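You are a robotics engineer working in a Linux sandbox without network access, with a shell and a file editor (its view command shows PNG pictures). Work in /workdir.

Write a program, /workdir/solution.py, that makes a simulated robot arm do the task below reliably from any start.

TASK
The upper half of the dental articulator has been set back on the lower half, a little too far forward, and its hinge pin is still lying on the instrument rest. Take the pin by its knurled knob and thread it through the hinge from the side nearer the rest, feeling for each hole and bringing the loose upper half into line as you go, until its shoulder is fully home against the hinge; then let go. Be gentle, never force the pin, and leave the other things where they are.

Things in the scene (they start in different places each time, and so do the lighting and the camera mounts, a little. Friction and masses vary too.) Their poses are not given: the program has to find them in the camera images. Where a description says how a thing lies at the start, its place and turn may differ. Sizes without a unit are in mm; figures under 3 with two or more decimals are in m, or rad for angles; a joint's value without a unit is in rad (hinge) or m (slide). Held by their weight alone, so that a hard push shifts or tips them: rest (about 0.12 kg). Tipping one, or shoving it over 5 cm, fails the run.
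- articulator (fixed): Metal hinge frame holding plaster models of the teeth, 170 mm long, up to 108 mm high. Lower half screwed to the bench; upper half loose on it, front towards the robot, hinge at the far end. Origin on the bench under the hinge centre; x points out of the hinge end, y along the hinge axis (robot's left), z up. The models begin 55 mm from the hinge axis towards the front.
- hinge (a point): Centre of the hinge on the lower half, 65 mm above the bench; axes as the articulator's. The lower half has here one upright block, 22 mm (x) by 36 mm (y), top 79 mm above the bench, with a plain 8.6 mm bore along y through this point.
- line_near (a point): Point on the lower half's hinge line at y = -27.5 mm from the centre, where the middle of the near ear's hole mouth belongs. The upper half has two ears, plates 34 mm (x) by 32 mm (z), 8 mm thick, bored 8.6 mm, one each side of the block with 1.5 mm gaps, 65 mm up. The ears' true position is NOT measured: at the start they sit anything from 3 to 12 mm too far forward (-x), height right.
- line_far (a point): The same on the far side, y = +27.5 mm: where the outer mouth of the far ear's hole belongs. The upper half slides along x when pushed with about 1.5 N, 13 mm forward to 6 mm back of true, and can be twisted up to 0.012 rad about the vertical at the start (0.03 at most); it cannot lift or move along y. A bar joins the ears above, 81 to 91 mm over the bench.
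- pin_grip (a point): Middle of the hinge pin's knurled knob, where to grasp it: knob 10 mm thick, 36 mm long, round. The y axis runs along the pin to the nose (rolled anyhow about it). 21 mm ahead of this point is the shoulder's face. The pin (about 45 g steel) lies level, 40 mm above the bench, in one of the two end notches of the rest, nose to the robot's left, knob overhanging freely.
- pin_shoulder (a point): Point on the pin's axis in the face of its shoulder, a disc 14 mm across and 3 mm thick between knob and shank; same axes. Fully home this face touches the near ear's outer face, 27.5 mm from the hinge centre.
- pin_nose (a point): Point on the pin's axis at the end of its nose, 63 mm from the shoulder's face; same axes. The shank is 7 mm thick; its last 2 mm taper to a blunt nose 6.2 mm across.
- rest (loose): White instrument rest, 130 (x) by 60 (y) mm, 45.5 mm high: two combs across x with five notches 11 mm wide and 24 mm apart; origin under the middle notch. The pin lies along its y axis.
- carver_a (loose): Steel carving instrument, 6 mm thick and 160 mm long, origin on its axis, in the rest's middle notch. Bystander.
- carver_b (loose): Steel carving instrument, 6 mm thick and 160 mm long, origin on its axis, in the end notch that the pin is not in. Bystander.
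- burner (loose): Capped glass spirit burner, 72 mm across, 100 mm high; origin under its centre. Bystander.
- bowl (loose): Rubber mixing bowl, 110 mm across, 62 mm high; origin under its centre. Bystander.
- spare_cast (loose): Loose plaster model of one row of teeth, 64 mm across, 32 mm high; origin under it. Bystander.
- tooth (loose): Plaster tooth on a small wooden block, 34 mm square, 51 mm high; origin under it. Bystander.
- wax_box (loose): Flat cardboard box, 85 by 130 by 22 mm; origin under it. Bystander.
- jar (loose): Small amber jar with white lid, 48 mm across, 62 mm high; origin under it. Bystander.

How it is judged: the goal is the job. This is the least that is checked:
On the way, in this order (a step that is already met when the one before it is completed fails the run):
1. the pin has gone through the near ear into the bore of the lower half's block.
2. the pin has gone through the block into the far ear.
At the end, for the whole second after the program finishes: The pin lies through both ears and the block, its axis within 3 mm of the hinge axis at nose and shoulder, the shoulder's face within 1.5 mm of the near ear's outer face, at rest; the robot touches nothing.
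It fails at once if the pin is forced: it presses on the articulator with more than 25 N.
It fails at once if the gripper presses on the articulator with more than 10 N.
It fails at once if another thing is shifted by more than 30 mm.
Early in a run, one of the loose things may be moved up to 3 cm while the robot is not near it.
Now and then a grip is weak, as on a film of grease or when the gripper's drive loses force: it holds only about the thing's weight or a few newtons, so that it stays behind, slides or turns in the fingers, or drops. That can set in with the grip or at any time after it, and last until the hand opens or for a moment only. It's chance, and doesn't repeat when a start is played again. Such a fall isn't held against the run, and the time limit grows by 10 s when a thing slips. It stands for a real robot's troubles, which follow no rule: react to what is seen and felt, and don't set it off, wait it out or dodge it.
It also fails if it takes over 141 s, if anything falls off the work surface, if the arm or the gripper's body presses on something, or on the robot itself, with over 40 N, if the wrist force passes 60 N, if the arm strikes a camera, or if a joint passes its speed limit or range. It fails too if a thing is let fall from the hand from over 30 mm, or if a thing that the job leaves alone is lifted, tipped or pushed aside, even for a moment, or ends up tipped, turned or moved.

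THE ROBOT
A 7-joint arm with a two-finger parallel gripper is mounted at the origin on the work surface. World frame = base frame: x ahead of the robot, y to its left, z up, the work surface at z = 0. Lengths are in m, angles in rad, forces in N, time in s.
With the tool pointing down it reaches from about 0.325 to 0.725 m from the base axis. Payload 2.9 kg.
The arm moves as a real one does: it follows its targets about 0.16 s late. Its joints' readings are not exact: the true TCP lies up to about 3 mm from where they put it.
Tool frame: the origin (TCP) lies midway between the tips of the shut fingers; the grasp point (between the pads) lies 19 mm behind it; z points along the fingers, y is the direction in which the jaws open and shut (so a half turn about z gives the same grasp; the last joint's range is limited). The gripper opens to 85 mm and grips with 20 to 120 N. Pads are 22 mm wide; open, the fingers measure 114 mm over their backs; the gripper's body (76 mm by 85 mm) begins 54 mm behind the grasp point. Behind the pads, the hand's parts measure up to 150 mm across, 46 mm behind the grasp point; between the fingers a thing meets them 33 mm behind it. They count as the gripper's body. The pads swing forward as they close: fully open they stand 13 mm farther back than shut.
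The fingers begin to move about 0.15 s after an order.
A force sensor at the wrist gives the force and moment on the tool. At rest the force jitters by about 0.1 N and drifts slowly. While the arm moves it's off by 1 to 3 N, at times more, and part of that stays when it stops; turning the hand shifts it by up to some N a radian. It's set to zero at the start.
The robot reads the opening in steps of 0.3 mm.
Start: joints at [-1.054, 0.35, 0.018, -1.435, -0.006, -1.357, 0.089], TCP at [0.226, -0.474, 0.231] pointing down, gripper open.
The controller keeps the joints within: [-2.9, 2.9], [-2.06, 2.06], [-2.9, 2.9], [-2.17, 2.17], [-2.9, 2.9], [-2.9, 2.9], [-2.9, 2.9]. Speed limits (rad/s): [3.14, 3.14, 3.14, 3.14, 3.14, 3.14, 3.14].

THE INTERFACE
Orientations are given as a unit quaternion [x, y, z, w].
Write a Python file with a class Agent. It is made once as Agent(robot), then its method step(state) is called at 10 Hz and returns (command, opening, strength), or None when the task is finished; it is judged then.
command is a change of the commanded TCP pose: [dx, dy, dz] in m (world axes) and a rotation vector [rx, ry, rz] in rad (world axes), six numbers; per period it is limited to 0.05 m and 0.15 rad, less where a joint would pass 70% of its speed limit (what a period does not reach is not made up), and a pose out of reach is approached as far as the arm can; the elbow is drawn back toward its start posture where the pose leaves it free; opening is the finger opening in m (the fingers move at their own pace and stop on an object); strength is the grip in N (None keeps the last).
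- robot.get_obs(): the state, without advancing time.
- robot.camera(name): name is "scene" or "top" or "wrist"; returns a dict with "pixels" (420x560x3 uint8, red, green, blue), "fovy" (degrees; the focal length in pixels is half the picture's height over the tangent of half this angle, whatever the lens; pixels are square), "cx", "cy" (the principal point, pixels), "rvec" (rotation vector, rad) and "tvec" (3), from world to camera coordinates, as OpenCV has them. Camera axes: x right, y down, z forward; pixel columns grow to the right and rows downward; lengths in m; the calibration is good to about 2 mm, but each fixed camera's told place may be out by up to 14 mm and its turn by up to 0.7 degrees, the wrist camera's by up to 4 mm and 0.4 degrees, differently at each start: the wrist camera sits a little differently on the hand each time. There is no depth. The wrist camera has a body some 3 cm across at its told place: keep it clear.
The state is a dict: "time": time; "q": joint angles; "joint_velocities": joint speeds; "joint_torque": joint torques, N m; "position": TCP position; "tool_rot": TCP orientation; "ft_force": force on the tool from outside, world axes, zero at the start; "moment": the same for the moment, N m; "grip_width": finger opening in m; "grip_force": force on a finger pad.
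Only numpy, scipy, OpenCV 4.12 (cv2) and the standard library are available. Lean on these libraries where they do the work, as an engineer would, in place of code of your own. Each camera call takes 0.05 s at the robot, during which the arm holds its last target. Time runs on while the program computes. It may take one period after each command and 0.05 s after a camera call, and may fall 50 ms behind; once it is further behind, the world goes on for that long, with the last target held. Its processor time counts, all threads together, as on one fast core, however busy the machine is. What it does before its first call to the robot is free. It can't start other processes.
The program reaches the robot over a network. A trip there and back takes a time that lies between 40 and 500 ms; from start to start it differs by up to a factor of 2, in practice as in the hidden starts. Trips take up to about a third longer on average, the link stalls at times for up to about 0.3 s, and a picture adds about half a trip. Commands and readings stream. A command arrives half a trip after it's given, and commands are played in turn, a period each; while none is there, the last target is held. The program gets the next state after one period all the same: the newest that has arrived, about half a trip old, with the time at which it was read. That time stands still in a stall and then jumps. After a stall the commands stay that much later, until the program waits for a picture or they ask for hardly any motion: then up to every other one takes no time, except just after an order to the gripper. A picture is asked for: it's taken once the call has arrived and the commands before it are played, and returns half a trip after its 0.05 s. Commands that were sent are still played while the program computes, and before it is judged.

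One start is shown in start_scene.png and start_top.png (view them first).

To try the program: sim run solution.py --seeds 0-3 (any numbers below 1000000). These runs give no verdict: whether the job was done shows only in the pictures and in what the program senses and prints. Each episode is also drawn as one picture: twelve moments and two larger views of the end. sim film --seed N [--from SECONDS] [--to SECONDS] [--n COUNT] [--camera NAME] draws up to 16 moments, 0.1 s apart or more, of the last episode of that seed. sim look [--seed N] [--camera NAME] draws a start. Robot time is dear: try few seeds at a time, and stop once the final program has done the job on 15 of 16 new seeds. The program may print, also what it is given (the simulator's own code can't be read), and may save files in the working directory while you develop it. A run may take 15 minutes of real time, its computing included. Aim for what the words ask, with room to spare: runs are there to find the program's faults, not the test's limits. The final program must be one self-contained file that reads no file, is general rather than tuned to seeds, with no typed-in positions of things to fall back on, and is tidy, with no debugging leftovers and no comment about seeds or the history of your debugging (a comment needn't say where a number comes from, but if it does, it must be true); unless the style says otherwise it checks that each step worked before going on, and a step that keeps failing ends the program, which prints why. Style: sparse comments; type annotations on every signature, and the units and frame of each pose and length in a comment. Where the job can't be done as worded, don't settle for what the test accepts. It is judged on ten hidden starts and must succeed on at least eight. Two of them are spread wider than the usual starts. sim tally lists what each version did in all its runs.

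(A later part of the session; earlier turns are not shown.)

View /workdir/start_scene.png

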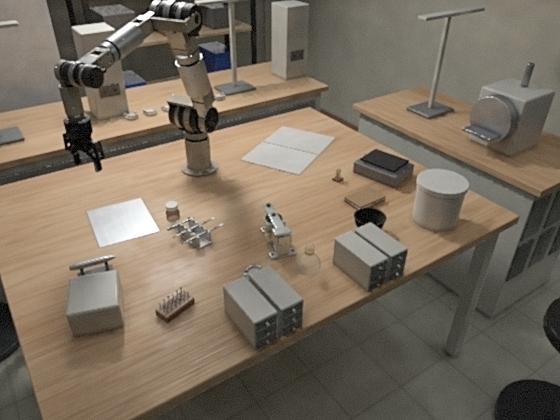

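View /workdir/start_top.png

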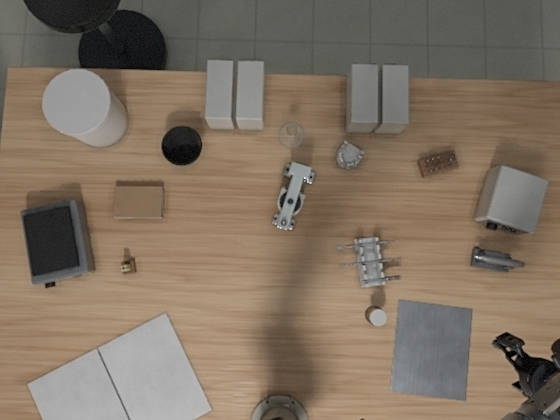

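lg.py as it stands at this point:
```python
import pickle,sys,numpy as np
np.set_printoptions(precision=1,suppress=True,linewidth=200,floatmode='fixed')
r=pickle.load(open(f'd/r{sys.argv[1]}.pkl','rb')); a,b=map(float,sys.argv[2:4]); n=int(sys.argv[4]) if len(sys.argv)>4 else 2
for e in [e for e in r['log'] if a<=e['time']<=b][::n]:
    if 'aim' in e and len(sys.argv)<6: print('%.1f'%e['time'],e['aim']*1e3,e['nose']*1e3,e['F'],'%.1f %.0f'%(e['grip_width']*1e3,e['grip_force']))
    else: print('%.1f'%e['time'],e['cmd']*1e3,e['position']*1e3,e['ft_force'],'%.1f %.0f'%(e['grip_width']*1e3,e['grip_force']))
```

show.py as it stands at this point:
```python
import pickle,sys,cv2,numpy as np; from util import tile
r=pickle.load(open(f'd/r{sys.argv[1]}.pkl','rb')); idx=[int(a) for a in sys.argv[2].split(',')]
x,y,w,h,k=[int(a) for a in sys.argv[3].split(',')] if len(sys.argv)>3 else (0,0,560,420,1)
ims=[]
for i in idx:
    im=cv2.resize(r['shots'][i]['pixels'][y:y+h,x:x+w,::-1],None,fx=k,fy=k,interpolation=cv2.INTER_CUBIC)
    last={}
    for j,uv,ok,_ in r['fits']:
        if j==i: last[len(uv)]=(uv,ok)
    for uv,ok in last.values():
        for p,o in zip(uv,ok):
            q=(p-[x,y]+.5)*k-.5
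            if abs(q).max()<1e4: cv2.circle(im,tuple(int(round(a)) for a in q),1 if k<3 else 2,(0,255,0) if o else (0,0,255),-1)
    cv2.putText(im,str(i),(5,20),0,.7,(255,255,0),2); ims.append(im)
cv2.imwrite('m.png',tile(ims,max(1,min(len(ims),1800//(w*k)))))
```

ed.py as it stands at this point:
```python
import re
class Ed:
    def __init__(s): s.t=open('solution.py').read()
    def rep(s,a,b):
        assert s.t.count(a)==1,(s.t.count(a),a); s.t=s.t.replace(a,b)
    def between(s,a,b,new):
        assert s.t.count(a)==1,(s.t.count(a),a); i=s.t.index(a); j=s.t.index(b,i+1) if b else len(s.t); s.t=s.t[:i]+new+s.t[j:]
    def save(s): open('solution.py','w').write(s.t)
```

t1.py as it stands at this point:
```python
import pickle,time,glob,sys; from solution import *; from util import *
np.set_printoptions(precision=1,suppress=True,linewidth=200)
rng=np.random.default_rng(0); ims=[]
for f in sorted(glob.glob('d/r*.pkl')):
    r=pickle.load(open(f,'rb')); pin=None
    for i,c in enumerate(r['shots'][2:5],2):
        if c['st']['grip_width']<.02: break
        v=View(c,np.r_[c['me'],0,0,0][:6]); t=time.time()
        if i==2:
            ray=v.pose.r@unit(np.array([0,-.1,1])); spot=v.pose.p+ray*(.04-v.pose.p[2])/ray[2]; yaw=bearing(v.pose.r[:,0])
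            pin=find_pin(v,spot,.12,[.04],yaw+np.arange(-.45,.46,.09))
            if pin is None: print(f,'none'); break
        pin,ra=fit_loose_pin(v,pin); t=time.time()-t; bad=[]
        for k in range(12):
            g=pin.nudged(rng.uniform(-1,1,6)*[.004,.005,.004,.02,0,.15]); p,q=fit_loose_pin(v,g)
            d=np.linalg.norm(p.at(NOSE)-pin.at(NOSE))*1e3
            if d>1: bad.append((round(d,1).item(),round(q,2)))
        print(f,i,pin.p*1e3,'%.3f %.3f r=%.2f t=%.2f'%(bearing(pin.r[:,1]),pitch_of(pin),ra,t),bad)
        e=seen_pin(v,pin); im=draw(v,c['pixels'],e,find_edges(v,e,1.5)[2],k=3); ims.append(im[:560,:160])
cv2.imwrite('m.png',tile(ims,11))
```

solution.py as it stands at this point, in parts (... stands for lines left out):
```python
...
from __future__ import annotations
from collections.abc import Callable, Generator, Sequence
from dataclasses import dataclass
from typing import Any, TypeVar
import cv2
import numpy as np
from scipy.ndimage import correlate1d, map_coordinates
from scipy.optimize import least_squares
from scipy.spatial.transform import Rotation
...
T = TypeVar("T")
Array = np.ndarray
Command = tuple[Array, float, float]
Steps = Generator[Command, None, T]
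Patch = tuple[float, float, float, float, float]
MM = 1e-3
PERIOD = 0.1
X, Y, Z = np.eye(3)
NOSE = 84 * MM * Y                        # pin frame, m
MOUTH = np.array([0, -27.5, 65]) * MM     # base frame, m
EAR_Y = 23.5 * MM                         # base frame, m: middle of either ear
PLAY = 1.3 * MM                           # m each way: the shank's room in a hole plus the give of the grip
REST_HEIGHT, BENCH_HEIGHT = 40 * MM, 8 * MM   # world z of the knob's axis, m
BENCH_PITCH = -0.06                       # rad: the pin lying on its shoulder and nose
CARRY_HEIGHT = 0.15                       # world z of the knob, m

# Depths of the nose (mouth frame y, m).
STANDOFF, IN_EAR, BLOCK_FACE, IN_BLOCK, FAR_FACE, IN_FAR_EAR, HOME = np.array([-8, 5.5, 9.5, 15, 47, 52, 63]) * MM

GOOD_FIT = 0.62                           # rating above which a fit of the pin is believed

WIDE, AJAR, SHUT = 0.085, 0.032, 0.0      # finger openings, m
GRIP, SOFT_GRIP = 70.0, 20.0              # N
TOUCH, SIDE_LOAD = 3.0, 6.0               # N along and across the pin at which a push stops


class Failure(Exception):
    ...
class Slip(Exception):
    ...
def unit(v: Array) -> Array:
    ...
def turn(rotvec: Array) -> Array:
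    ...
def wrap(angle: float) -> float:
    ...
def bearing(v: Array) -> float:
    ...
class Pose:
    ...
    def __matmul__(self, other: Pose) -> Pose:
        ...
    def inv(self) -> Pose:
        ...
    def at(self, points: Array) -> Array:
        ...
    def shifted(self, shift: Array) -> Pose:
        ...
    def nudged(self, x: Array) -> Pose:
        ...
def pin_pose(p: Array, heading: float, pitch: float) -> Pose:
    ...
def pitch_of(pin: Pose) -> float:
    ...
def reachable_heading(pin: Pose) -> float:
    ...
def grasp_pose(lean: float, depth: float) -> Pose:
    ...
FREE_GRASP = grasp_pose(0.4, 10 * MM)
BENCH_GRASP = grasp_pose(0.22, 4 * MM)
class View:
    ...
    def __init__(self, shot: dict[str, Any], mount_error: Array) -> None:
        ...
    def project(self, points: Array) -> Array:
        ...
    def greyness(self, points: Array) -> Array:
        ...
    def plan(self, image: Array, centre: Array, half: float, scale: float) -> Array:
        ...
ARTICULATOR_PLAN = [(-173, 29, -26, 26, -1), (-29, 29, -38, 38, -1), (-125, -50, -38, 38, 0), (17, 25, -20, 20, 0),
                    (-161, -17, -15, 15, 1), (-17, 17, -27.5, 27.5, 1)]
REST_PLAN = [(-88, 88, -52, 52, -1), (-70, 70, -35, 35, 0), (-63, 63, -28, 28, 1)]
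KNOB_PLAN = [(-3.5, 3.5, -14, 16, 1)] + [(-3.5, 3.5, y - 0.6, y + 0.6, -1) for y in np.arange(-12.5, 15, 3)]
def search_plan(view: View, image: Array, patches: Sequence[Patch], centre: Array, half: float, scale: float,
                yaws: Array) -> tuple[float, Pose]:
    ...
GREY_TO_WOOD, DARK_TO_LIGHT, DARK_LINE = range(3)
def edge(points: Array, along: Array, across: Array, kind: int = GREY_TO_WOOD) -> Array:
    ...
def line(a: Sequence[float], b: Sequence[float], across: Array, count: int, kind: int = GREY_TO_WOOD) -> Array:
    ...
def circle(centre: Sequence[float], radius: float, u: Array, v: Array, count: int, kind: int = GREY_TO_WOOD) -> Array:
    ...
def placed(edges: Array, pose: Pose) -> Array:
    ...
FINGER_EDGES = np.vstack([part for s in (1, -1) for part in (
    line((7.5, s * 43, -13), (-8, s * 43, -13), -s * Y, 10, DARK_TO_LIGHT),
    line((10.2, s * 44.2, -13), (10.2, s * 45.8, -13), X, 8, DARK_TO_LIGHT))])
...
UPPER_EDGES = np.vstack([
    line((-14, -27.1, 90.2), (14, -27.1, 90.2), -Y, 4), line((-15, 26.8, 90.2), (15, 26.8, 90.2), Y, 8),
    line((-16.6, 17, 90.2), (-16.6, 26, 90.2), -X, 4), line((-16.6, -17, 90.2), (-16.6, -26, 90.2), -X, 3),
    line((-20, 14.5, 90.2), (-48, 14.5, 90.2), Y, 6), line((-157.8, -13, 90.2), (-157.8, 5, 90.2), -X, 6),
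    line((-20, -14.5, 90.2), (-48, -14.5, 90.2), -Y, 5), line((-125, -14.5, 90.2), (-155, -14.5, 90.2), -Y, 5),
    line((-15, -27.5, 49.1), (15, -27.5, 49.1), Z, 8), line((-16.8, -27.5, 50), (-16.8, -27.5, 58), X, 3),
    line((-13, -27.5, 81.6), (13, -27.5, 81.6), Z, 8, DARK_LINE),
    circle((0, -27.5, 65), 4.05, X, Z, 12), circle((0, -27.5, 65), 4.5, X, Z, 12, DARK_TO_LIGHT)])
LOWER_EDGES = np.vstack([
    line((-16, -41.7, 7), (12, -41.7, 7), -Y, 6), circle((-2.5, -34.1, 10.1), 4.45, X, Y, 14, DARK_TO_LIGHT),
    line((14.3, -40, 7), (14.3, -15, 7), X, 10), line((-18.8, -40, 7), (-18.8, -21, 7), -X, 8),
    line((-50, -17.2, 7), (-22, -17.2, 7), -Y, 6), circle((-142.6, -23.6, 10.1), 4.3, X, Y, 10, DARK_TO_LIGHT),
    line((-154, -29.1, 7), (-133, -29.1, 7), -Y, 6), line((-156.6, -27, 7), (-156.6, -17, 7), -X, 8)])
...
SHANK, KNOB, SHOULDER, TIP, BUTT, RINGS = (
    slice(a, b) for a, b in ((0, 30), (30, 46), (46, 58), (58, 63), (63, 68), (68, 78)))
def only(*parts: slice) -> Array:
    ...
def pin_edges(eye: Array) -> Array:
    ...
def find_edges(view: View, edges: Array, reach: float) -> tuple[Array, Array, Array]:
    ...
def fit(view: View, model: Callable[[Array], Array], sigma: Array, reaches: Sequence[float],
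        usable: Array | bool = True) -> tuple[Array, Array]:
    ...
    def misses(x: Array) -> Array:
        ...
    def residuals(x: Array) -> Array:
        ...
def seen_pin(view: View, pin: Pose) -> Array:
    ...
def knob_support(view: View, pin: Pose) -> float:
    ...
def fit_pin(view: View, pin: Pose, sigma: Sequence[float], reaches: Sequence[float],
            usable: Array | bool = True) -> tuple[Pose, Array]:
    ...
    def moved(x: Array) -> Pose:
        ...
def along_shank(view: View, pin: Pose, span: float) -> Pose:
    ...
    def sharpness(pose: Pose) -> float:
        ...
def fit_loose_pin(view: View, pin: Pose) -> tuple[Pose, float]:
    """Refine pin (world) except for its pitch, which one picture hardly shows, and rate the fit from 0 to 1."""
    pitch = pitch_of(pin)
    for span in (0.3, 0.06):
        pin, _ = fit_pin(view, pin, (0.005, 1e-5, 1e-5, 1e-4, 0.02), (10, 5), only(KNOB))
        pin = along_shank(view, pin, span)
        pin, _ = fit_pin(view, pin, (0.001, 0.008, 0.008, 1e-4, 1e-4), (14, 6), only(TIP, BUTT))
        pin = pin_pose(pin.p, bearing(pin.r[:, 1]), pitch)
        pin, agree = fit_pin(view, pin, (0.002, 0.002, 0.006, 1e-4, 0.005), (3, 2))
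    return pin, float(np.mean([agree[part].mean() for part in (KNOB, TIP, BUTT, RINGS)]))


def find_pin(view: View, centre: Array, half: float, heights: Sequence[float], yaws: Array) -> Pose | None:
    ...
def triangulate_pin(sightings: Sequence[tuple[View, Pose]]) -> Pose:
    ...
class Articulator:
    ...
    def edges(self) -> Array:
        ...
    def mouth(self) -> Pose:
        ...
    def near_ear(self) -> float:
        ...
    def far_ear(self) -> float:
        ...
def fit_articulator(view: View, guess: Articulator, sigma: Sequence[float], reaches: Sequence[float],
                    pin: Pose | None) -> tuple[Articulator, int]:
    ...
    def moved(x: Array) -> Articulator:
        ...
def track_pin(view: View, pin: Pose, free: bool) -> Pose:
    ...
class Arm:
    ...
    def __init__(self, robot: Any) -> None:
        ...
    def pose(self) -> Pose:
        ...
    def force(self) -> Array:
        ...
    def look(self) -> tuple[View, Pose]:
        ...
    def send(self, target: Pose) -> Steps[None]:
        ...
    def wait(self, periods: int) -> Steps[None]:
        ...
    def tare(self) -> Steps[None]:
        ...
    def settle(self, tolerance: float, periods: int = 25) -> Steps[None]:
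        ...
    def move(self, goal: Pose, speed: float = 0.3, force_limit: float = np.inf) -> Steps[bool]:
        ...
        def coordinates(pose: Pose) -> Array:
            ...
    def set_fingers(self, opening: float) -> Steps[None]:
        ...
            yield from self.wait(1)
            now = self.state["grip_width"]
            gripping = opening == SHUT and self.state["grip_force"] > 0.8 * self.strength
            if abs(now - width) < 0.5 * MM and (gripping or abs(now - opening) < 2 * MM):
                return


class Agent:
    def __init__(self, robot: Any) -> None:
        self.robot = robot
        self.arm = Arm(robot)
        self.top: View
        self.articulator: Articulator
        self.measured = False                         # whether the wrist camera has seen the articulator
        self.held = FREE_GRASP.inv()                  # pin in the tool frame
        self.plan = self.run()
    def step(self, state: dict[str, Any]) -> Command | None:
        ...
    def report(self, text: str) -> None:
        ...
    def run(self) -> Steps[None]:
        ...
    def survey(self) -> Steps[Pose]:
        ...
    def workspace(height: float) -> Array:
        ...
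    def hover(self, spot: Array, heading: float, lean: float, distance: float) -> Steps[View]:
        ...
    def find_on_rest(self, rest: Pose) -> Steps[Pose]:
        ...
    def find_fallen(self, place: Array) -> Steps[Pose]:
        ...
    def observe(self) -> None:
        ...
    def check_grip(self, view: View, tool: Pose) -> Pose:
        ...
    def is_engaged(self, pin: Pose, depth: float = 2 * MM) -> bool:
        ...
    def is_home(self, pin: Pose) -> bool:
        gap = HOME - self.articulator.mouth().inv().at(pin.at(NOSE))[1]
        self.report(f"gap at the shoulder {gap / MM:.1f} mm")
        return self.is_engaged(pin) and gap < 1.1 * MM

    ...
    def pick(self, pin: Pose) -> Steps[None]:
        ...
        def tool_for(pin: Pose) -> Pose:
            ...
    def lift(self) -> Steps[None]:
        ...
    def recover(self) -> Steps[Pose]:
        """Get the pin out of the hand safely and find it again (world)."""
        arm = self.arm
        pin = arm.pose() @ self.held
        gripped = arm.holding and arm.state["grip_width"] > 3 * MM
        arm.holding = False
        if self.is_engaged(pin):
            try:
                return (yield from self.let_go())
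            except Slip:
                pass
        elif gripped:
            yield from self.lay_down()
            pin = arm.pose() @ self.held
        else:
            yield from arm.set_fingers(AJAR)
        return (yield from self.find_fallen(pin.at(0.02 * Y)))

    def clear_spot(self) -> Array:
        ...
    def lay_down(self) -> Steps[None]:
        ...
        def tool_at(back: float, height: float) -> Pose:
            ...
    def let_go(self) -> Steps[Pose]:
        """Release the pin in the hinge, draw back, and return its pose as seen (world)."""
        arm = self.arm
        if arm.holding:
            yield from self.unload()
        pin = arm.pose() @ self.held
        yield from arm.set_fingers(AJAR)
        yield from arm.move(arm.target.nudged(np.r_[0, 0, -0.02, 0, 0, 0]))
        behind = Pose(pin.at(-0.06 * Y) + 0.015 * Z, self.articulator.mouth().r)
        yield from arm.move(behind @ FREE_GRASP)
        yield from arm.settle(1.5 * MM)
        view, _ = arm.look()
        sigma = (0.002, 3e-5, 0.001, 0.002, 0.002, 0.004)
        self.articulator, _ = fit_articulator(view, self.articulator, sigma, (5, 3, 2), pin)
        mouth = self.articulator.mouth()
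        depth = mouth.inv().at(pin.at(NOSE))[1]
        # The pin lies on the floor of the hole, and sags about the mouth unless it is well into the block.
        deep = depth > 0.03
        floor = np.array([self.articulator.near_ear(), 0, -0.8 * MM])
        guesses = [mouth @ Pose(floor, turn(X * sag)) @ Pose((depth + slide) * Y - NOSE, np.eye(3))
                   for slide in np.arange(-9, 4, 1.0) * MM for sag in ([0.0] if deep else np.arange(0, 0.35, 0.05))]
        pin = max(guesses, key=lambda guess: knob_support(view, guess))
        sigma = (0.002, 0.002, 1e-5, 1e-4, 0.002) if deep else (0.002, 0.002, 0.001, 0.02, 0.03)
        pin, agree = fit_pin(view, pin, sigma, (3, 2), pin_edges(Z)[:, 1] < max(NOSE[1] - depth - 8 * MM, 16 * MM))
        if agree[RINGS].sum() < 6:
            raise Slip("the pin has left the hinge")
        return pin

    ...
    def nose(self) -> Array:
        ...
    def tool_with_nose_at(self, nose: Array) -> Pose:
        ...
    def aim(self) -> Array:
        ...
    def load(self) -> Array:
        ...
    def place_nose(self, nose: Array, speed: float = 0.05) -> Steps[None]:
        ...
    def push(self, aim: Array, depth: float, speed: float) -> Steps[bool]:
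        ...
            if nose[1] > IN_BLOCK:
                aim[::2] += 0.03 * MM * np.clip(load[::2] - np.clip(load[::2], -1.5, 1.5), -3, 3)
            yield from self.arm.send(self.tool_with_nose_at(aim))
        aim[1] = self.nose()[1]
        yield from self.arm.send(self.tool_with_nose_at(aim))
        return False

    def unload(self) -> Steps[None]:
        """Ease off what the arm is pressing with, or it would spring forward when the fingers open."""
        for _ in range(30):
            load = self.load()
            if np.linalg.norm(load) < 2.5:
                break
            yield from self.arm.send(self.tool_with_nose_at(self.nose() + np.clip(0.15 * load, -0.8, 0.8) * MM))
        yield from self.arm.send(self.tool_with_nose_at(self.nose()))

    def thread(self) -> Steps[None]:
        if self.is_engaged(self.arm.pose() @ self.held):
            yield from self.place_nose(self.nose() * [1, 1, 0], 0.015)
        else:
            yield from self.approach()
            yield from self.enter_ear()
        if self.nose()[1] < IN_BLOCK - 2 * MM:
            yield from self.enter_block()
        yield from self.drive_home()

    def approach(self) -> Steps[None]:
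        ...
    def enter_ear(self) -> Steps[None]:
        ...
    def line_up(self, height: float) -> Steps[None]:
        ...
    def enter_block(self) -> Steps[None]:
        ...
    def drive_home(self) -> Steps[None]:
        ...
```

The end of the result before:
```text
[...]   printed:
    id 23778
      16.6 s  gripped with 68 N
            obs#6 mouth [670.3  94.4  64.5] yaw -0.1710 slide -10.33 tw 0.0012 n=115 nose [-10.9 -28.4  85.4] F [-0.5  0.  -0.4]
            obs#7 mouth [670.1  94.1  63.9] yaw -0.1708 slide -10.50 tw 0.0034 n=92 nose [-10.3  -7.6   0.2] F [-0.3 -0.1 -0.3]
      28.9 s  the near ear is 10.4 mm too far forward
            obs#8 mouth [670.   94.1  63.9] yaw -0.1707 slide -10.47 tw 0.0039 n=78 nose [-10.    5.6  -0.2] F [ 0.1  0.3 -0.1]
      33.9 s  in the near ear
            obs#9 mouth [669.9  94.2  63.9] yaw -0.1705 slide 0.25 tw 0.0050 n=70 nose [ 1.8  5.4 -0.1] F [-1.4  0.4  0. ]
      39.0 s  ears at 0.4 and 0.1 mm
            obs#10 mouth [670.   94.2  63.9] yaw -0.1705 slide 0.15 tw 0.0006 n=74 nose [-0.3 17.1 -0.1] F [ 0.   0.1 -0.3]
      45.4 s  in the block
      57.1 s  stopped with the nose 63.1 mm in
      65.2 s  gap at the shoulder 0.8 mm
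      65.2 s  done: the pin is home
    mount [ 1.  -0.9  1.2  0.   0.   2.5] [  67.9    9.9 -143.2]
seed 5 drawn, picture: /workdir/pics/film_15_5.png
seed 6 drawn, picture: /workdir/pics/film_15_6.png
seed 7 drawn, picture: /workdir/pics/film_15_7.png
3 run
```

```bash
cd /workdir; python3 lg.py 23778 45 66 3; python3 lg.py 23675 58 68 2; python3 show.py 23778 11,12 210,20,110,290,4
```

View /workdir/m.png

```text
45.5 [-0.1 19.0 -0.0] [ 0.0 17.1  0.1] [-0.2 -0.1 -0.3] 7.1 69
45.8 [-0.1 22.0 -0.0] [ 0.2 16.9  0.1] [-0.0  0.3 -0.6] 7.1 69
46.0 [-0.1 23.3 -0.0] [ 0.2 16.9  0.1] [ 0.0  0.2 -0.4] 7.1 69
46.4 [-0.1 26.3 -0.0] [ 0.2 19.7  0.1] [-0.0  0.2 -0.2] 7.1 69
46.7 [-0.1 29.3 -0.0] [ 0.4 22.6  0.5] [ 0.1 -0.2 -0.5] 7.1 69
47.0 [-0.1 30.6 -0.0] [ 0.3 24.4  0.6] [-0.1 -0.1 -0.5] 7.1 69
47.3 [-0.1 33.6 -0.0] [ 0.1 27.2  0.4] [0.0 0.1 0.2] 7.1 69
47.6 [-0.1 36.6 -0.0] [ 0.2 30.3  0.4] [ 0.1  0.1 -0.5] 7.1 69
47.9 [-0.1 37.9 -0.0] [ 0.1 31.3 -0.1] [ 0.1  0.1 -0.4] 7.1 69
48.2 [-0.1 40.9 -0.0] [ 0.0 34.5  0.0] [-0.2  0.4 -0.3] 7.1 69
48.5 [-0.1 43.0 -0.0] [ 0.1 37.3  0.1] [ 0.1  0.4 -0.6] 7.1 69
48.8 [-0.1 43.0 -0.0] [-0.0 38.8 -0.3] [ 0.2 -0.0 -0.1] 7.1 69
49.1 [-0.1 43.5 -0.0] [ 0.3 41.7 -0.0] [ 0.1  0.0 -0.3] 7.1 69
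49.4 [-0.1 45.0 -0.0] [ 0.1 43.1  0.0] [ 0.1  0.1 -0.4] 7.1 69
49.7 [-0.1 46.5 -0.0] [ 0.1 43.1 -0.2] [ 0.1  0.2 -0.4] 7.1 69
50.0 [-0.1 48.0 -0.0] [-0.2 43.9 -0.5] [ 0.3 -0.0 -0.1] 7.1 69
50.3 [-0.1 49.5 -0.0] [ 0.2 45.3 -0.1] [ 0.2  0.1 -0.2] 7.1 69
50.6 [-0.1 51.0 -0.0] [ 0.1 46.9 -0.1] [-0.0  0.2 -0.1] 7.1 69
50.9 [-0.1 52.5 -0.0] [ 0.1 48.5  0.0] [-0.1  0.1  0.0] 7.1 69
51.2 [-0.1 54.0 -0.0] [-0.0 50.3 -0.2] [ 0.0 -0.0 -0.0] 7.1 69
51.5 [-0.1 55.5 -0.0] [ 0.1 51.8  0.1] [-0.0  0.0 -0.2] 7.1 69
51.8 [-0.1 57.0 -0.0] [ 0.1 53.3  0.1] [ 0.1  0.2 -0.1] 7.1 69
52.1 [-0.1 58.5 -0.0] [-0.0 54.6 -0.2] [ 0.0  0.0 -0.2] 7.1 69
52.4 [-0.1 60.0 -0.0] [-0.1 56.0 -0.2] [-0.1 -0.2 -0.1] 7.1 69
52.7 [-0.1 61.0 -0.0] [ 0.2 57.7  0.1] [-0.1  0.2 -0.5] 7.1 69
53.0 [-0.1 61.3 -0.0] [ 0.0 59.1 -0.1] [ 0.1  0.3 -0.7] 7.1 69
53.3 [-0.1 62.0 -0.0] [ 0.1 60.5 -0.2] [-0.2  0.1 -0.3] 7.1 69
53.6 [-0.1 62.8 -0.0] [-0.0 61.1 -0.2] [-0.2  0.2 -0.3] 7.1 69
53.9 [-0.1 63.5 -0.0] [ 0.2 61.5  0.1] [-0.2  0.2 -0.1] 7.1 69
54.2 [-0.1 64.3 -0.0] [ 0.2 62.4  0.1] [-0.1  0.3 -0.2] 7.1 69
54.5 [-0.1 65.0 -0.0] [-0.0 62.8 -0.4] [-0.1  0.1 -0.3] 7.1 69
54.8 [-0.1 65.8 -0.0] [ 0.1 62.9 -0.3] [ 0.1 -0.5 -0.8] 7.1 69
55.1 [-0.1 66.3 -0.0] [ 0.3 62.8 -0.1] [-1.2 -0.6 -0.3] 7.1 69
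55.4 [-0.1 63.2 -0.0] [ 0.4 62.9 -0.3] [-1.2 -3.0  0.5] 7.1 69
55.7 [-0.1 63.4 -0.0] [ 0.4 63.1 -0.5] [-1.9 -6.0  1.6] 7.1 69
56.0 [-0.2 63.4 -0.0] [ 0.4 63.1 -0.5] [-2.8 -6.5  1.1] 7.1 69
56.3 [-0.1 62.3 -0.3] [ 0.2 63.1 -0.5] [-2.1 -6.3  0.8] 7.1 69
57.4 [-0.1 62.3 -0.3] [ 0.2 63.1 -0.5] [-2.0 -6.4  0.9] 7.1 69
57.7 [-0.1 62.3 -0.3] [ 0.2 63.1 -0.5] [-2.1 -6.3  0.9] 7.1 69
58.0 [-0.1 62.3 -0.4] [ 0.2 63.0 -0.4] [-2.1 -4.7  0.5] 7.1 69
58.3 [-0.1 62.3 -0.3] [ 0.2 63.0 -0.4] [-2.1 -4.7  0.5] 7.1 69
58.6 [-0.2 62.3 -0.4] [ 0.2 63.0 -0.4] [-2.2 -4.8  0.5] 7.1 69
59.0 [-0.1 62.3 -0.4] [ 0.2 63.0 -0.4] [-2.1 -4.7  0.5] 7.1 69
59.2 [-0.2 62.3 -0.4] [ 0.2 63.0 -0.5] [-2.2 -4.7  0.6] 7.1 69
59.5 [-0.1 62.3 -0.3] [ 0.2 63.0 -0.4] [-2.2 -4.7  0.6] 7.1 69
59.9 [-0.1 62.4 -0.3] [ 0.2 63.1 -0.4] [-2.2 -4.8  0.6] 7.1 69
60.1 [ 0.2 63.1 -0.4] [ 0.2 63.1 -0.4] [-2.2 -4.6  0.6] 7.1 69
60.4 [ 0.2 63.1 -0.4] [ 0.2 63.0 -0.4] [-2.2 -4.8  0.8] 7.1 69
60.7 [ 0.2 63.1 -0.4] [ 0.2 63.0 -0.4] [-2.2 -4.7  0.6] 7.1 69
61.0 [ 0.2 63.1 -0.4] [ 0.3 64.7 -0.6] [-0.1  0.2 -0.0] 18.1 0
61.3 [ 0.2 62.8  0.1] [-1.5 69.5 -0.4] [ 0.2  0.9 -0.0] 32.1 0
61.6 [ 0.2 59.8  7.2] [ 2.2 60.7 -0.4] [-0.0  0.3  0.1] 32.1 0
61.9 [ 0.2 56.2 15.8] [ 2.4 59.3 -0.4] [0.2 0.2 0.3] 32.1 0
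62.2 [ 0.2 54.4 17.9] [ 0.2 59.3 -0.5] [0.3 0.2 0.0] 32.1 0
62.5 [ 0.3 42.1 17.3] [-0.6 59.2  8.0] [0.4 0.2 0.3] 32.1 0
62.8 [ 0.5 22.1 16.4] [-0.3 57.4 16.5] [-0.2  0.0  0.1] 32.1 0
63.1 [ 0.6  6.1 15.6] [ 0.1 53.9 17.9] [0.1 0.9 0.3] 32.1 0
63.4 [ 0.6  2.5 15.4] [ 2.1 38.6 18.7] [0.0 0.0 0.3] 32.1 0
63.7 [ 0.6  2.5 15.4] [ 3.0 11.8 16.4] [ 0.5 -0.8 -0.0] 32.1 0
64.0 [ 0.6  2.5 15.4] [ 1.3  4.1 15.7] [ 0.1 -0.0  0.3] 32.1 0
64.3 [ 0.6  2.4 15.5] [ 0.9  2.1 15.5] [0.2 0.2 0.1] 32.1 0
58.0 [ 0.0 61.7 -0.0] [ 0.2 60.3 -0.2] [-0.3 -0.2 -0.0] 7.1 69
58.2 [ 0.0 62.2 -0.0] [ 0.1 61.0 -0.2] [-0.3 -0.1 -0.0] 7.1 69
58.5 [ 0.0 62.7 -0.0] [ 0.1 61.1 -0.1] [-0.3  0.1 -0.2] 7.1 69
58.7 [ 0.0 63.2 -0.0] [ 0.3 61.3 -0.2] [-0.2 -0.2 -0.1] 7.1 69
58.9 [ 0.0 63.7 -0.0] [ 0.1 61.8 -0.3] [-0.5 -0.1  0.0] 7.1 69
59.0 [ 0.0 64.2 -0.0] [ 0.3 62.2 -0.0] [-0.2 -0.2  0.1] 7.1 69
59.3 [ 0.0 64.7 -0.0] [ 0.2 62.8  0.0] [-0.2 -0.3 -0.1] 7.1 69
59.4 [ 0.0 65.2 -0.0] [ 0.3 62.8  0.1] [-0.3 -0.5 -0.0] 7.1 69
59.6 [ 0.0 65.7 -0.0] [ 0.4 62.8 -0.3] [-0.4 -0.4  0.3] 7.1 69
59.8 [ 0.0 66.1 -0.0] [ 0.4 62.8 -0.3] [-0.4 -0.2  0.1] 7.1 69
60.0 [ 0.0 66.4 -0.0] [ 0.4 62.9 -0.0] [-1.0 -0.0  0.3] 7.1 69
60.3 [ 0.0 66.7 -0.0] [ 0.6 63.0 -0.4] [-0.9 -2.8  0.7] 7.1 69
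60.4 [ 0.0 63.4 -0.0] [ 0.6 63.1 -0.5] [-1.4 -5.1  1.0] 7.1 69
60.6 [-0.0 63.4 -0.0] [ 0.7 63.1 -0.5] [-2.3 -6.8  0.6] 7.1 69
60.9 [-0.1 63.4  0.0] [ 0.7 63.1 -0.7] [-3.0 -7.2  2.1] 7.1 69
61.0 [-0.2 63.4  0.1] [ 0.7 63.1 -0.7] [-3.2 -7.3  2.2] 7.1 69
61.3 [ 0.2 62.3 -0.4] [ 0.5 63.1 -0.7] [-2.4 -7.1  1.9] 7.1 69
62.4 [ 0.2 62.3 -0.4] [ 0.5 63.1 -0.7] [-2.3 -7.1  1.9] 7.1 69
62.6 [ 0.2 62.3 -0.4] [ 0.5 63.1 -0.7] [-2.4 -7.2  1.9] 7.1 69
62.8 [ 0.1 62.3 -0.4] [ 0.5 63.1 -0.7] [-2.4 -7.1  1.8] 7.1 69
63.0 [ 0.1 62.3 -0.4] [ 0.5 63.1 -0.6] [-2.5 -5.3  1.5] 7.1 69
63.2 [ 0.1 62.3 -0.4] [ 0.5 63.1 -0.7] [-2.4 -5.1  1.4] 7.1 69
63.4 [ 0.1 62.3 -0.4] [ 0.5 63.1 -0.6] [-2.4 -5.2  1.4] 7.1 69
63.6 [ 0.1 62.3 -0.4] [ 0.5 63.1 -0.6] [-2.4 -5.3  1.4] 7.1 69
63.8 [ 0.1 62.3 -0.4] [ 0.5 63.1 -0.6] [-2.4 -5.2  1.4] 7.1 69
64.0 [ 0.1 62.3 -0.4] [ 0.5 63.0 -0.6] [-2.5 -5.2  1.4] 7.1 69
64.2 [ 0.1 62.3 -0.4] [ 0.5 63.1 -0.6] [-2.5 -5.2  1.4] 7.1 69
64.4 [ 0.1 62.3 -0.4] [ 0.5 63.1 -0.6] [-2.4 -5.3  1.4] 7.1 69
64.6 [ 0.1 62.3 -0.4] [ 0.5 63.0 -0.6] [-2.5 -5.3  1.5] 7.1 69
64.8 [ 0.1 62.3 -0.4] [ 0.5 63.0 -0.7] [-2.4 -5.1  1.5] 7.1 69
65.0 [ 0.1 62.3 -0.4] [ 0.5 63.1 -0.6] [-2.4 -5.2  1.5] 7.1 69
65.1 [ 0.5 63.1 -0.6] [ 0.5 63.1 -0.6] [-2.4 -5.1  1.5] 7.1 69
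65.3 [ 0.5 63.1 -0.6] [ 0.5 63.1 -0.6] [-2.4 -5.1  1.5] 7.1 69
65.6 [ 0.5 63.1 -0.6] [ 0.5 63.1 -0.6] [-2.3 -5.2  1.4] 7.1 69
65.8 [ 0.5 63.1 -0.6] [ 0.5 63.0 -0.6] [-2.4 -5.3  1.5] 7.1 69
66.0 [ 0.5 63.1 -0.6] [ 0.5 63.0 -0.6] [-2.4 -5.2  1.4] 7.1 69
66.2 [ 0.5 63.1 -0.6] [-0.5 66.7 -0.7] [-0.4  0.0  0.4] 29.1 0
66.4 [ 0.5 62.8 -0.1] [-1.7 69.7 -0.4] [0.0 0.5 0.0] 32.1 0
66.5 [ 0.5 61.1  4.0] [ 0.9 64.1 -0.5] [-0.6 -0.5  0.6] 32.1 0
66.8 [ 0.5 58.5 10.2] [ 3.5 58.7 -0.5] [-0.2 -0.7  0.0] 32.1 0
67.0 [ 0.5 56.2 15.6] [ 3.0 59.8 -0.5] [-0.2  0.2  0.2] 32.1 0
67.2 [ 0.5 55.3 17.8] [ 2.3 59.9 -0.5] [-0.5  0.0  0.5] 32.1 0
67.4 [ 0.5 51.8 17.6] [ 0.2 59.7 -0.6] [-0.2  0.2  0.3] 32.1 0
67.6 [ 0.6 42.2 17.1] [-0.5 59.8  6.1] [-0.1  0.5  0.7] 32.1 0
67.8 [ 0.7 29.1 16.4] [-0.4 59.0 13.0] [-0.6  0.2  0.3] 32.1 0
67.9 [ 0.9 15.9 15.7] [ 0.0 56.9 16.7] [-0.2  0.1  0.7] 32.1 0
```

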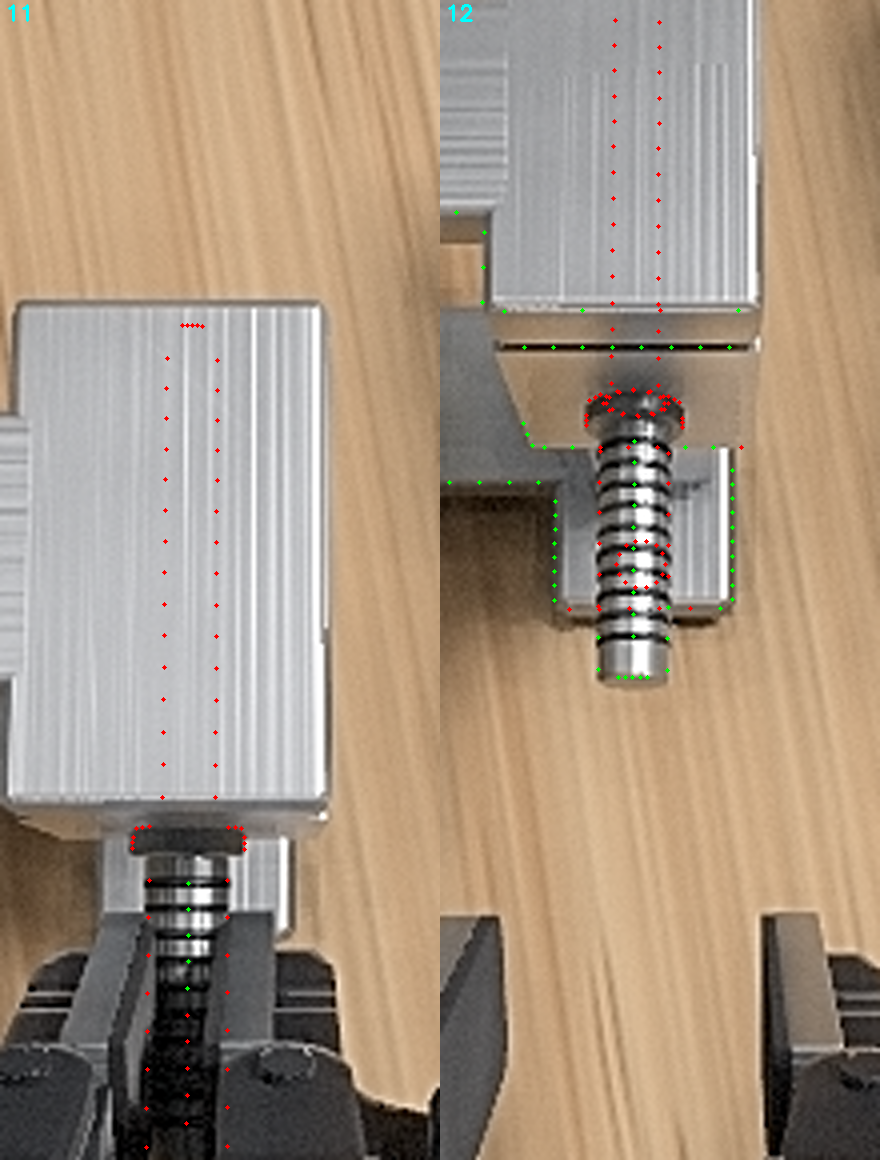

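```bash
cd /workdir; cat > p6.py <<'E'
from ed import Ed
e=Ed()
e.between("    def unload(","    def thread(","")
e.rep('''        if arm.holding:
            yield from self.unload()
        pin = arm.pose() @ self.held
        yield from arm.set_fingers(AJAR)
''','''        pin = arm.pose() @ self.held
        yield from arm.release()
''')
e.rep('''

class Agent:''','''
    def release(self) -> Steps[None]:
        """Open the fingers, drawing back as they part so that the loaded arm does not spring forward."""
        self.opening, self.holding = AJAR, False
        yield from self.wait(1)
        yield from self.send(Pose(self.pose().p + np.clip(0.7 * self.force(), -5, 5) * MM, self.target.r))
        yield from self.set_fingers(AJAR)


class Agent:''')
e.rep('''        pin, agree = fit_pin(view, pin, (0.002, 0.002, 0.006, 1e-4, 0.005), (3, 2))
    return''','''        pin, agree = fit_pin(view, pin, (0.002, 0.002, 0.006, 1e-4, 0.02), (4, 2), ends)
    return''')
e.rep('''    pitch = pitch_of(pin)
    for span''','''    pitch = pitch_of(pin)
    ends = np.abs(pin_edges(Z)[:, 1] - 45 * MM) > 27 * MM
    for span''')
e.rep("gap < 1.1 * MM","gap < 1.3 * MM")
e.rep("GOOD_FIT = 0.62 ","GOOD_FIT = 0.62 ")
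e.save()
E
python3 p6.py; python3 t1.py | grep -v '\[\]'
cat > inject.py <<'E'

class Agent(Agent):
    on=None; over=False; stage=''
    def report(s,t):
        super().report(t)
        if t.startswith(TRIG) and s.on is None: s.on=s.arm.state['time']+DELAY
    def step(s,st):
        o=super().step(st)
        if o is None or s.on is None or s.over or st['time']<s.on: return o
        if o[1]>0 or st['time']>s.on+DUR: s.over=True; print('   inject off',st['time'],st['grip_width'],st['grip_force']); return o
        return o[0],WIDTH,o[2]
    def let_go(s):
        arm=s.arm; rel=arm.release
        def r2():
            yield from rel(); yield from arm.wait(5); arm.look()
        arm.release=r2
        p=yield from super().let_go(); arm.release=rel; return p
E
cat > inj.sh <<'E'
# seed trig delay dur width
(echo; echo "TRIG,DELAY,DUR,WIDTH='$2',$3,$4,$5"; cat inject.py) > inj_$1.py
cat solution.py devtail.py inj_$1.py > dev_$1.py; sim run dev_$1.py --seeds $1 | grep -v 'obs#'
E
sh inj.sh 9 gripped 5.3 0.6 0.016; sh inj.sh 10 gripped 4.5 99 0.0098
```

```text
d/r23635.pkl 2 [ 476.3 -230.9   38.8] 1.347 -0.000 r=0.97 t=0.66 [(1.1, 0.97), (1.1, 0.97), (1.1, 0.97), (1.1, 0.97)]
d/r23654.pkl 2 [ 434.4 -332.7   37.9] 1.458 0.000 r=0.95 t=0.40 [(1.3, 0.95), (1.3, 0.95), (1.5, 0.95), (1.2, 0.95), (1.1, 0.95)]
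d/r23677.pkl 2 [ 584.  -235.6   40.2] 1.376 0.000 r=0.95 t=0.41 [(1.3, 0.95)]
d/r23833.pkl 2 [ 468.7 -329.1   38.6] 1.241 -0.000 r=0.95 t=0.63 [(1.0, 0.95), (1.1, 0.95), (1.1, 0.95), (1.0, 0.95)]
seed 9: stopped at 141.01 s: out of time (141.01 s, 2.38 s of it while the program computed)
  peaks (forces smoothed over 0.04 s; joint_speed as a share of its limit): {'wrist_N': 6.6, 'joint_speed': 0.32}
  printed:
    id 23644
      19.6 s  gripped with 69 N
       inject off 25.5667 0.007128000000000001 68.51539850234985
      26.5 s  slip: the pin has dropped
      38.4 s  the pin lies at [ 0.696 -0.091  0.004] m, pitched -0.02 rad
      47.5 s  gripped with 69 N
      58.5 s  the near ear is 5.2 mm too far forward
      66.2 s  the nose met the ear's face
      76.8 s  in the near ear
      80.2 s  ears at 0.6 and 0.1 mm
      86.5 s  in the block
      98.7 s  stopped with the nose 62.6 mm in
     105.1 s  gap at the shoulder 1.4 mm
     111.1 s  gripped with 69 N
     116.8 s  stopped with the nose 62.2 mm in
     124.0 s  gap at the shoulder 1.4 mm
     130.0 s  gripped with 69 N
     135.6 s  stopped with the nose 62.1 mm in
    mount [-1.8 -0.7  1.   0.  -0.   0.7] [  67.9    9.9 -143.2]
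    mount [-1.8 -0.7  1.   0.  -0.   0.7] [  67.9    9.9 -143.2]
    mount [-1.8 -0.7  1.   0.  -0.   0.7] [  67.9    9.9 -143.2]
    mount [-1.8 -0.7  1.   0.  -0.   0.7] [  67.9    9.9 -143.2]
seed 9 drawn, picture: /workdir/pics/film_16_9.png
1 run
seed 10: ran (68.62 s, 1.18 s of it while the program computed)
  peaks (forces smoothed over 0.04 s; joint_speed as a share of its limit): {'wrist_N': 7.28, 'joint_speed': 0.32}
  printed:
    id 23694
      19.0 s  gripped with 68 N
      31.2 s  the near ear is 4.6 mm too far forward
      36.4 s  in the near ear
      40.3 s  ears at -1.6 and -1.4 mm
      42.3 s  ears at 0.1 and 0.3 mm
      48.5 s  in the block
      60.6 s  stopped with the nose 63.4 mm in
       inject off 59.6417 0.009801 3.7106021493673325
      67.0 s  gap at the shoulder 0.2 mm
      67.0 s  done: the pin is home
    mount [ 2.5 -2.1 -2.1  0.   0.   3.2] [  67.9    9.9 -143.2]
seed 10 drawn, picture: /workdir/pics/film_17_10.png
1 run
```

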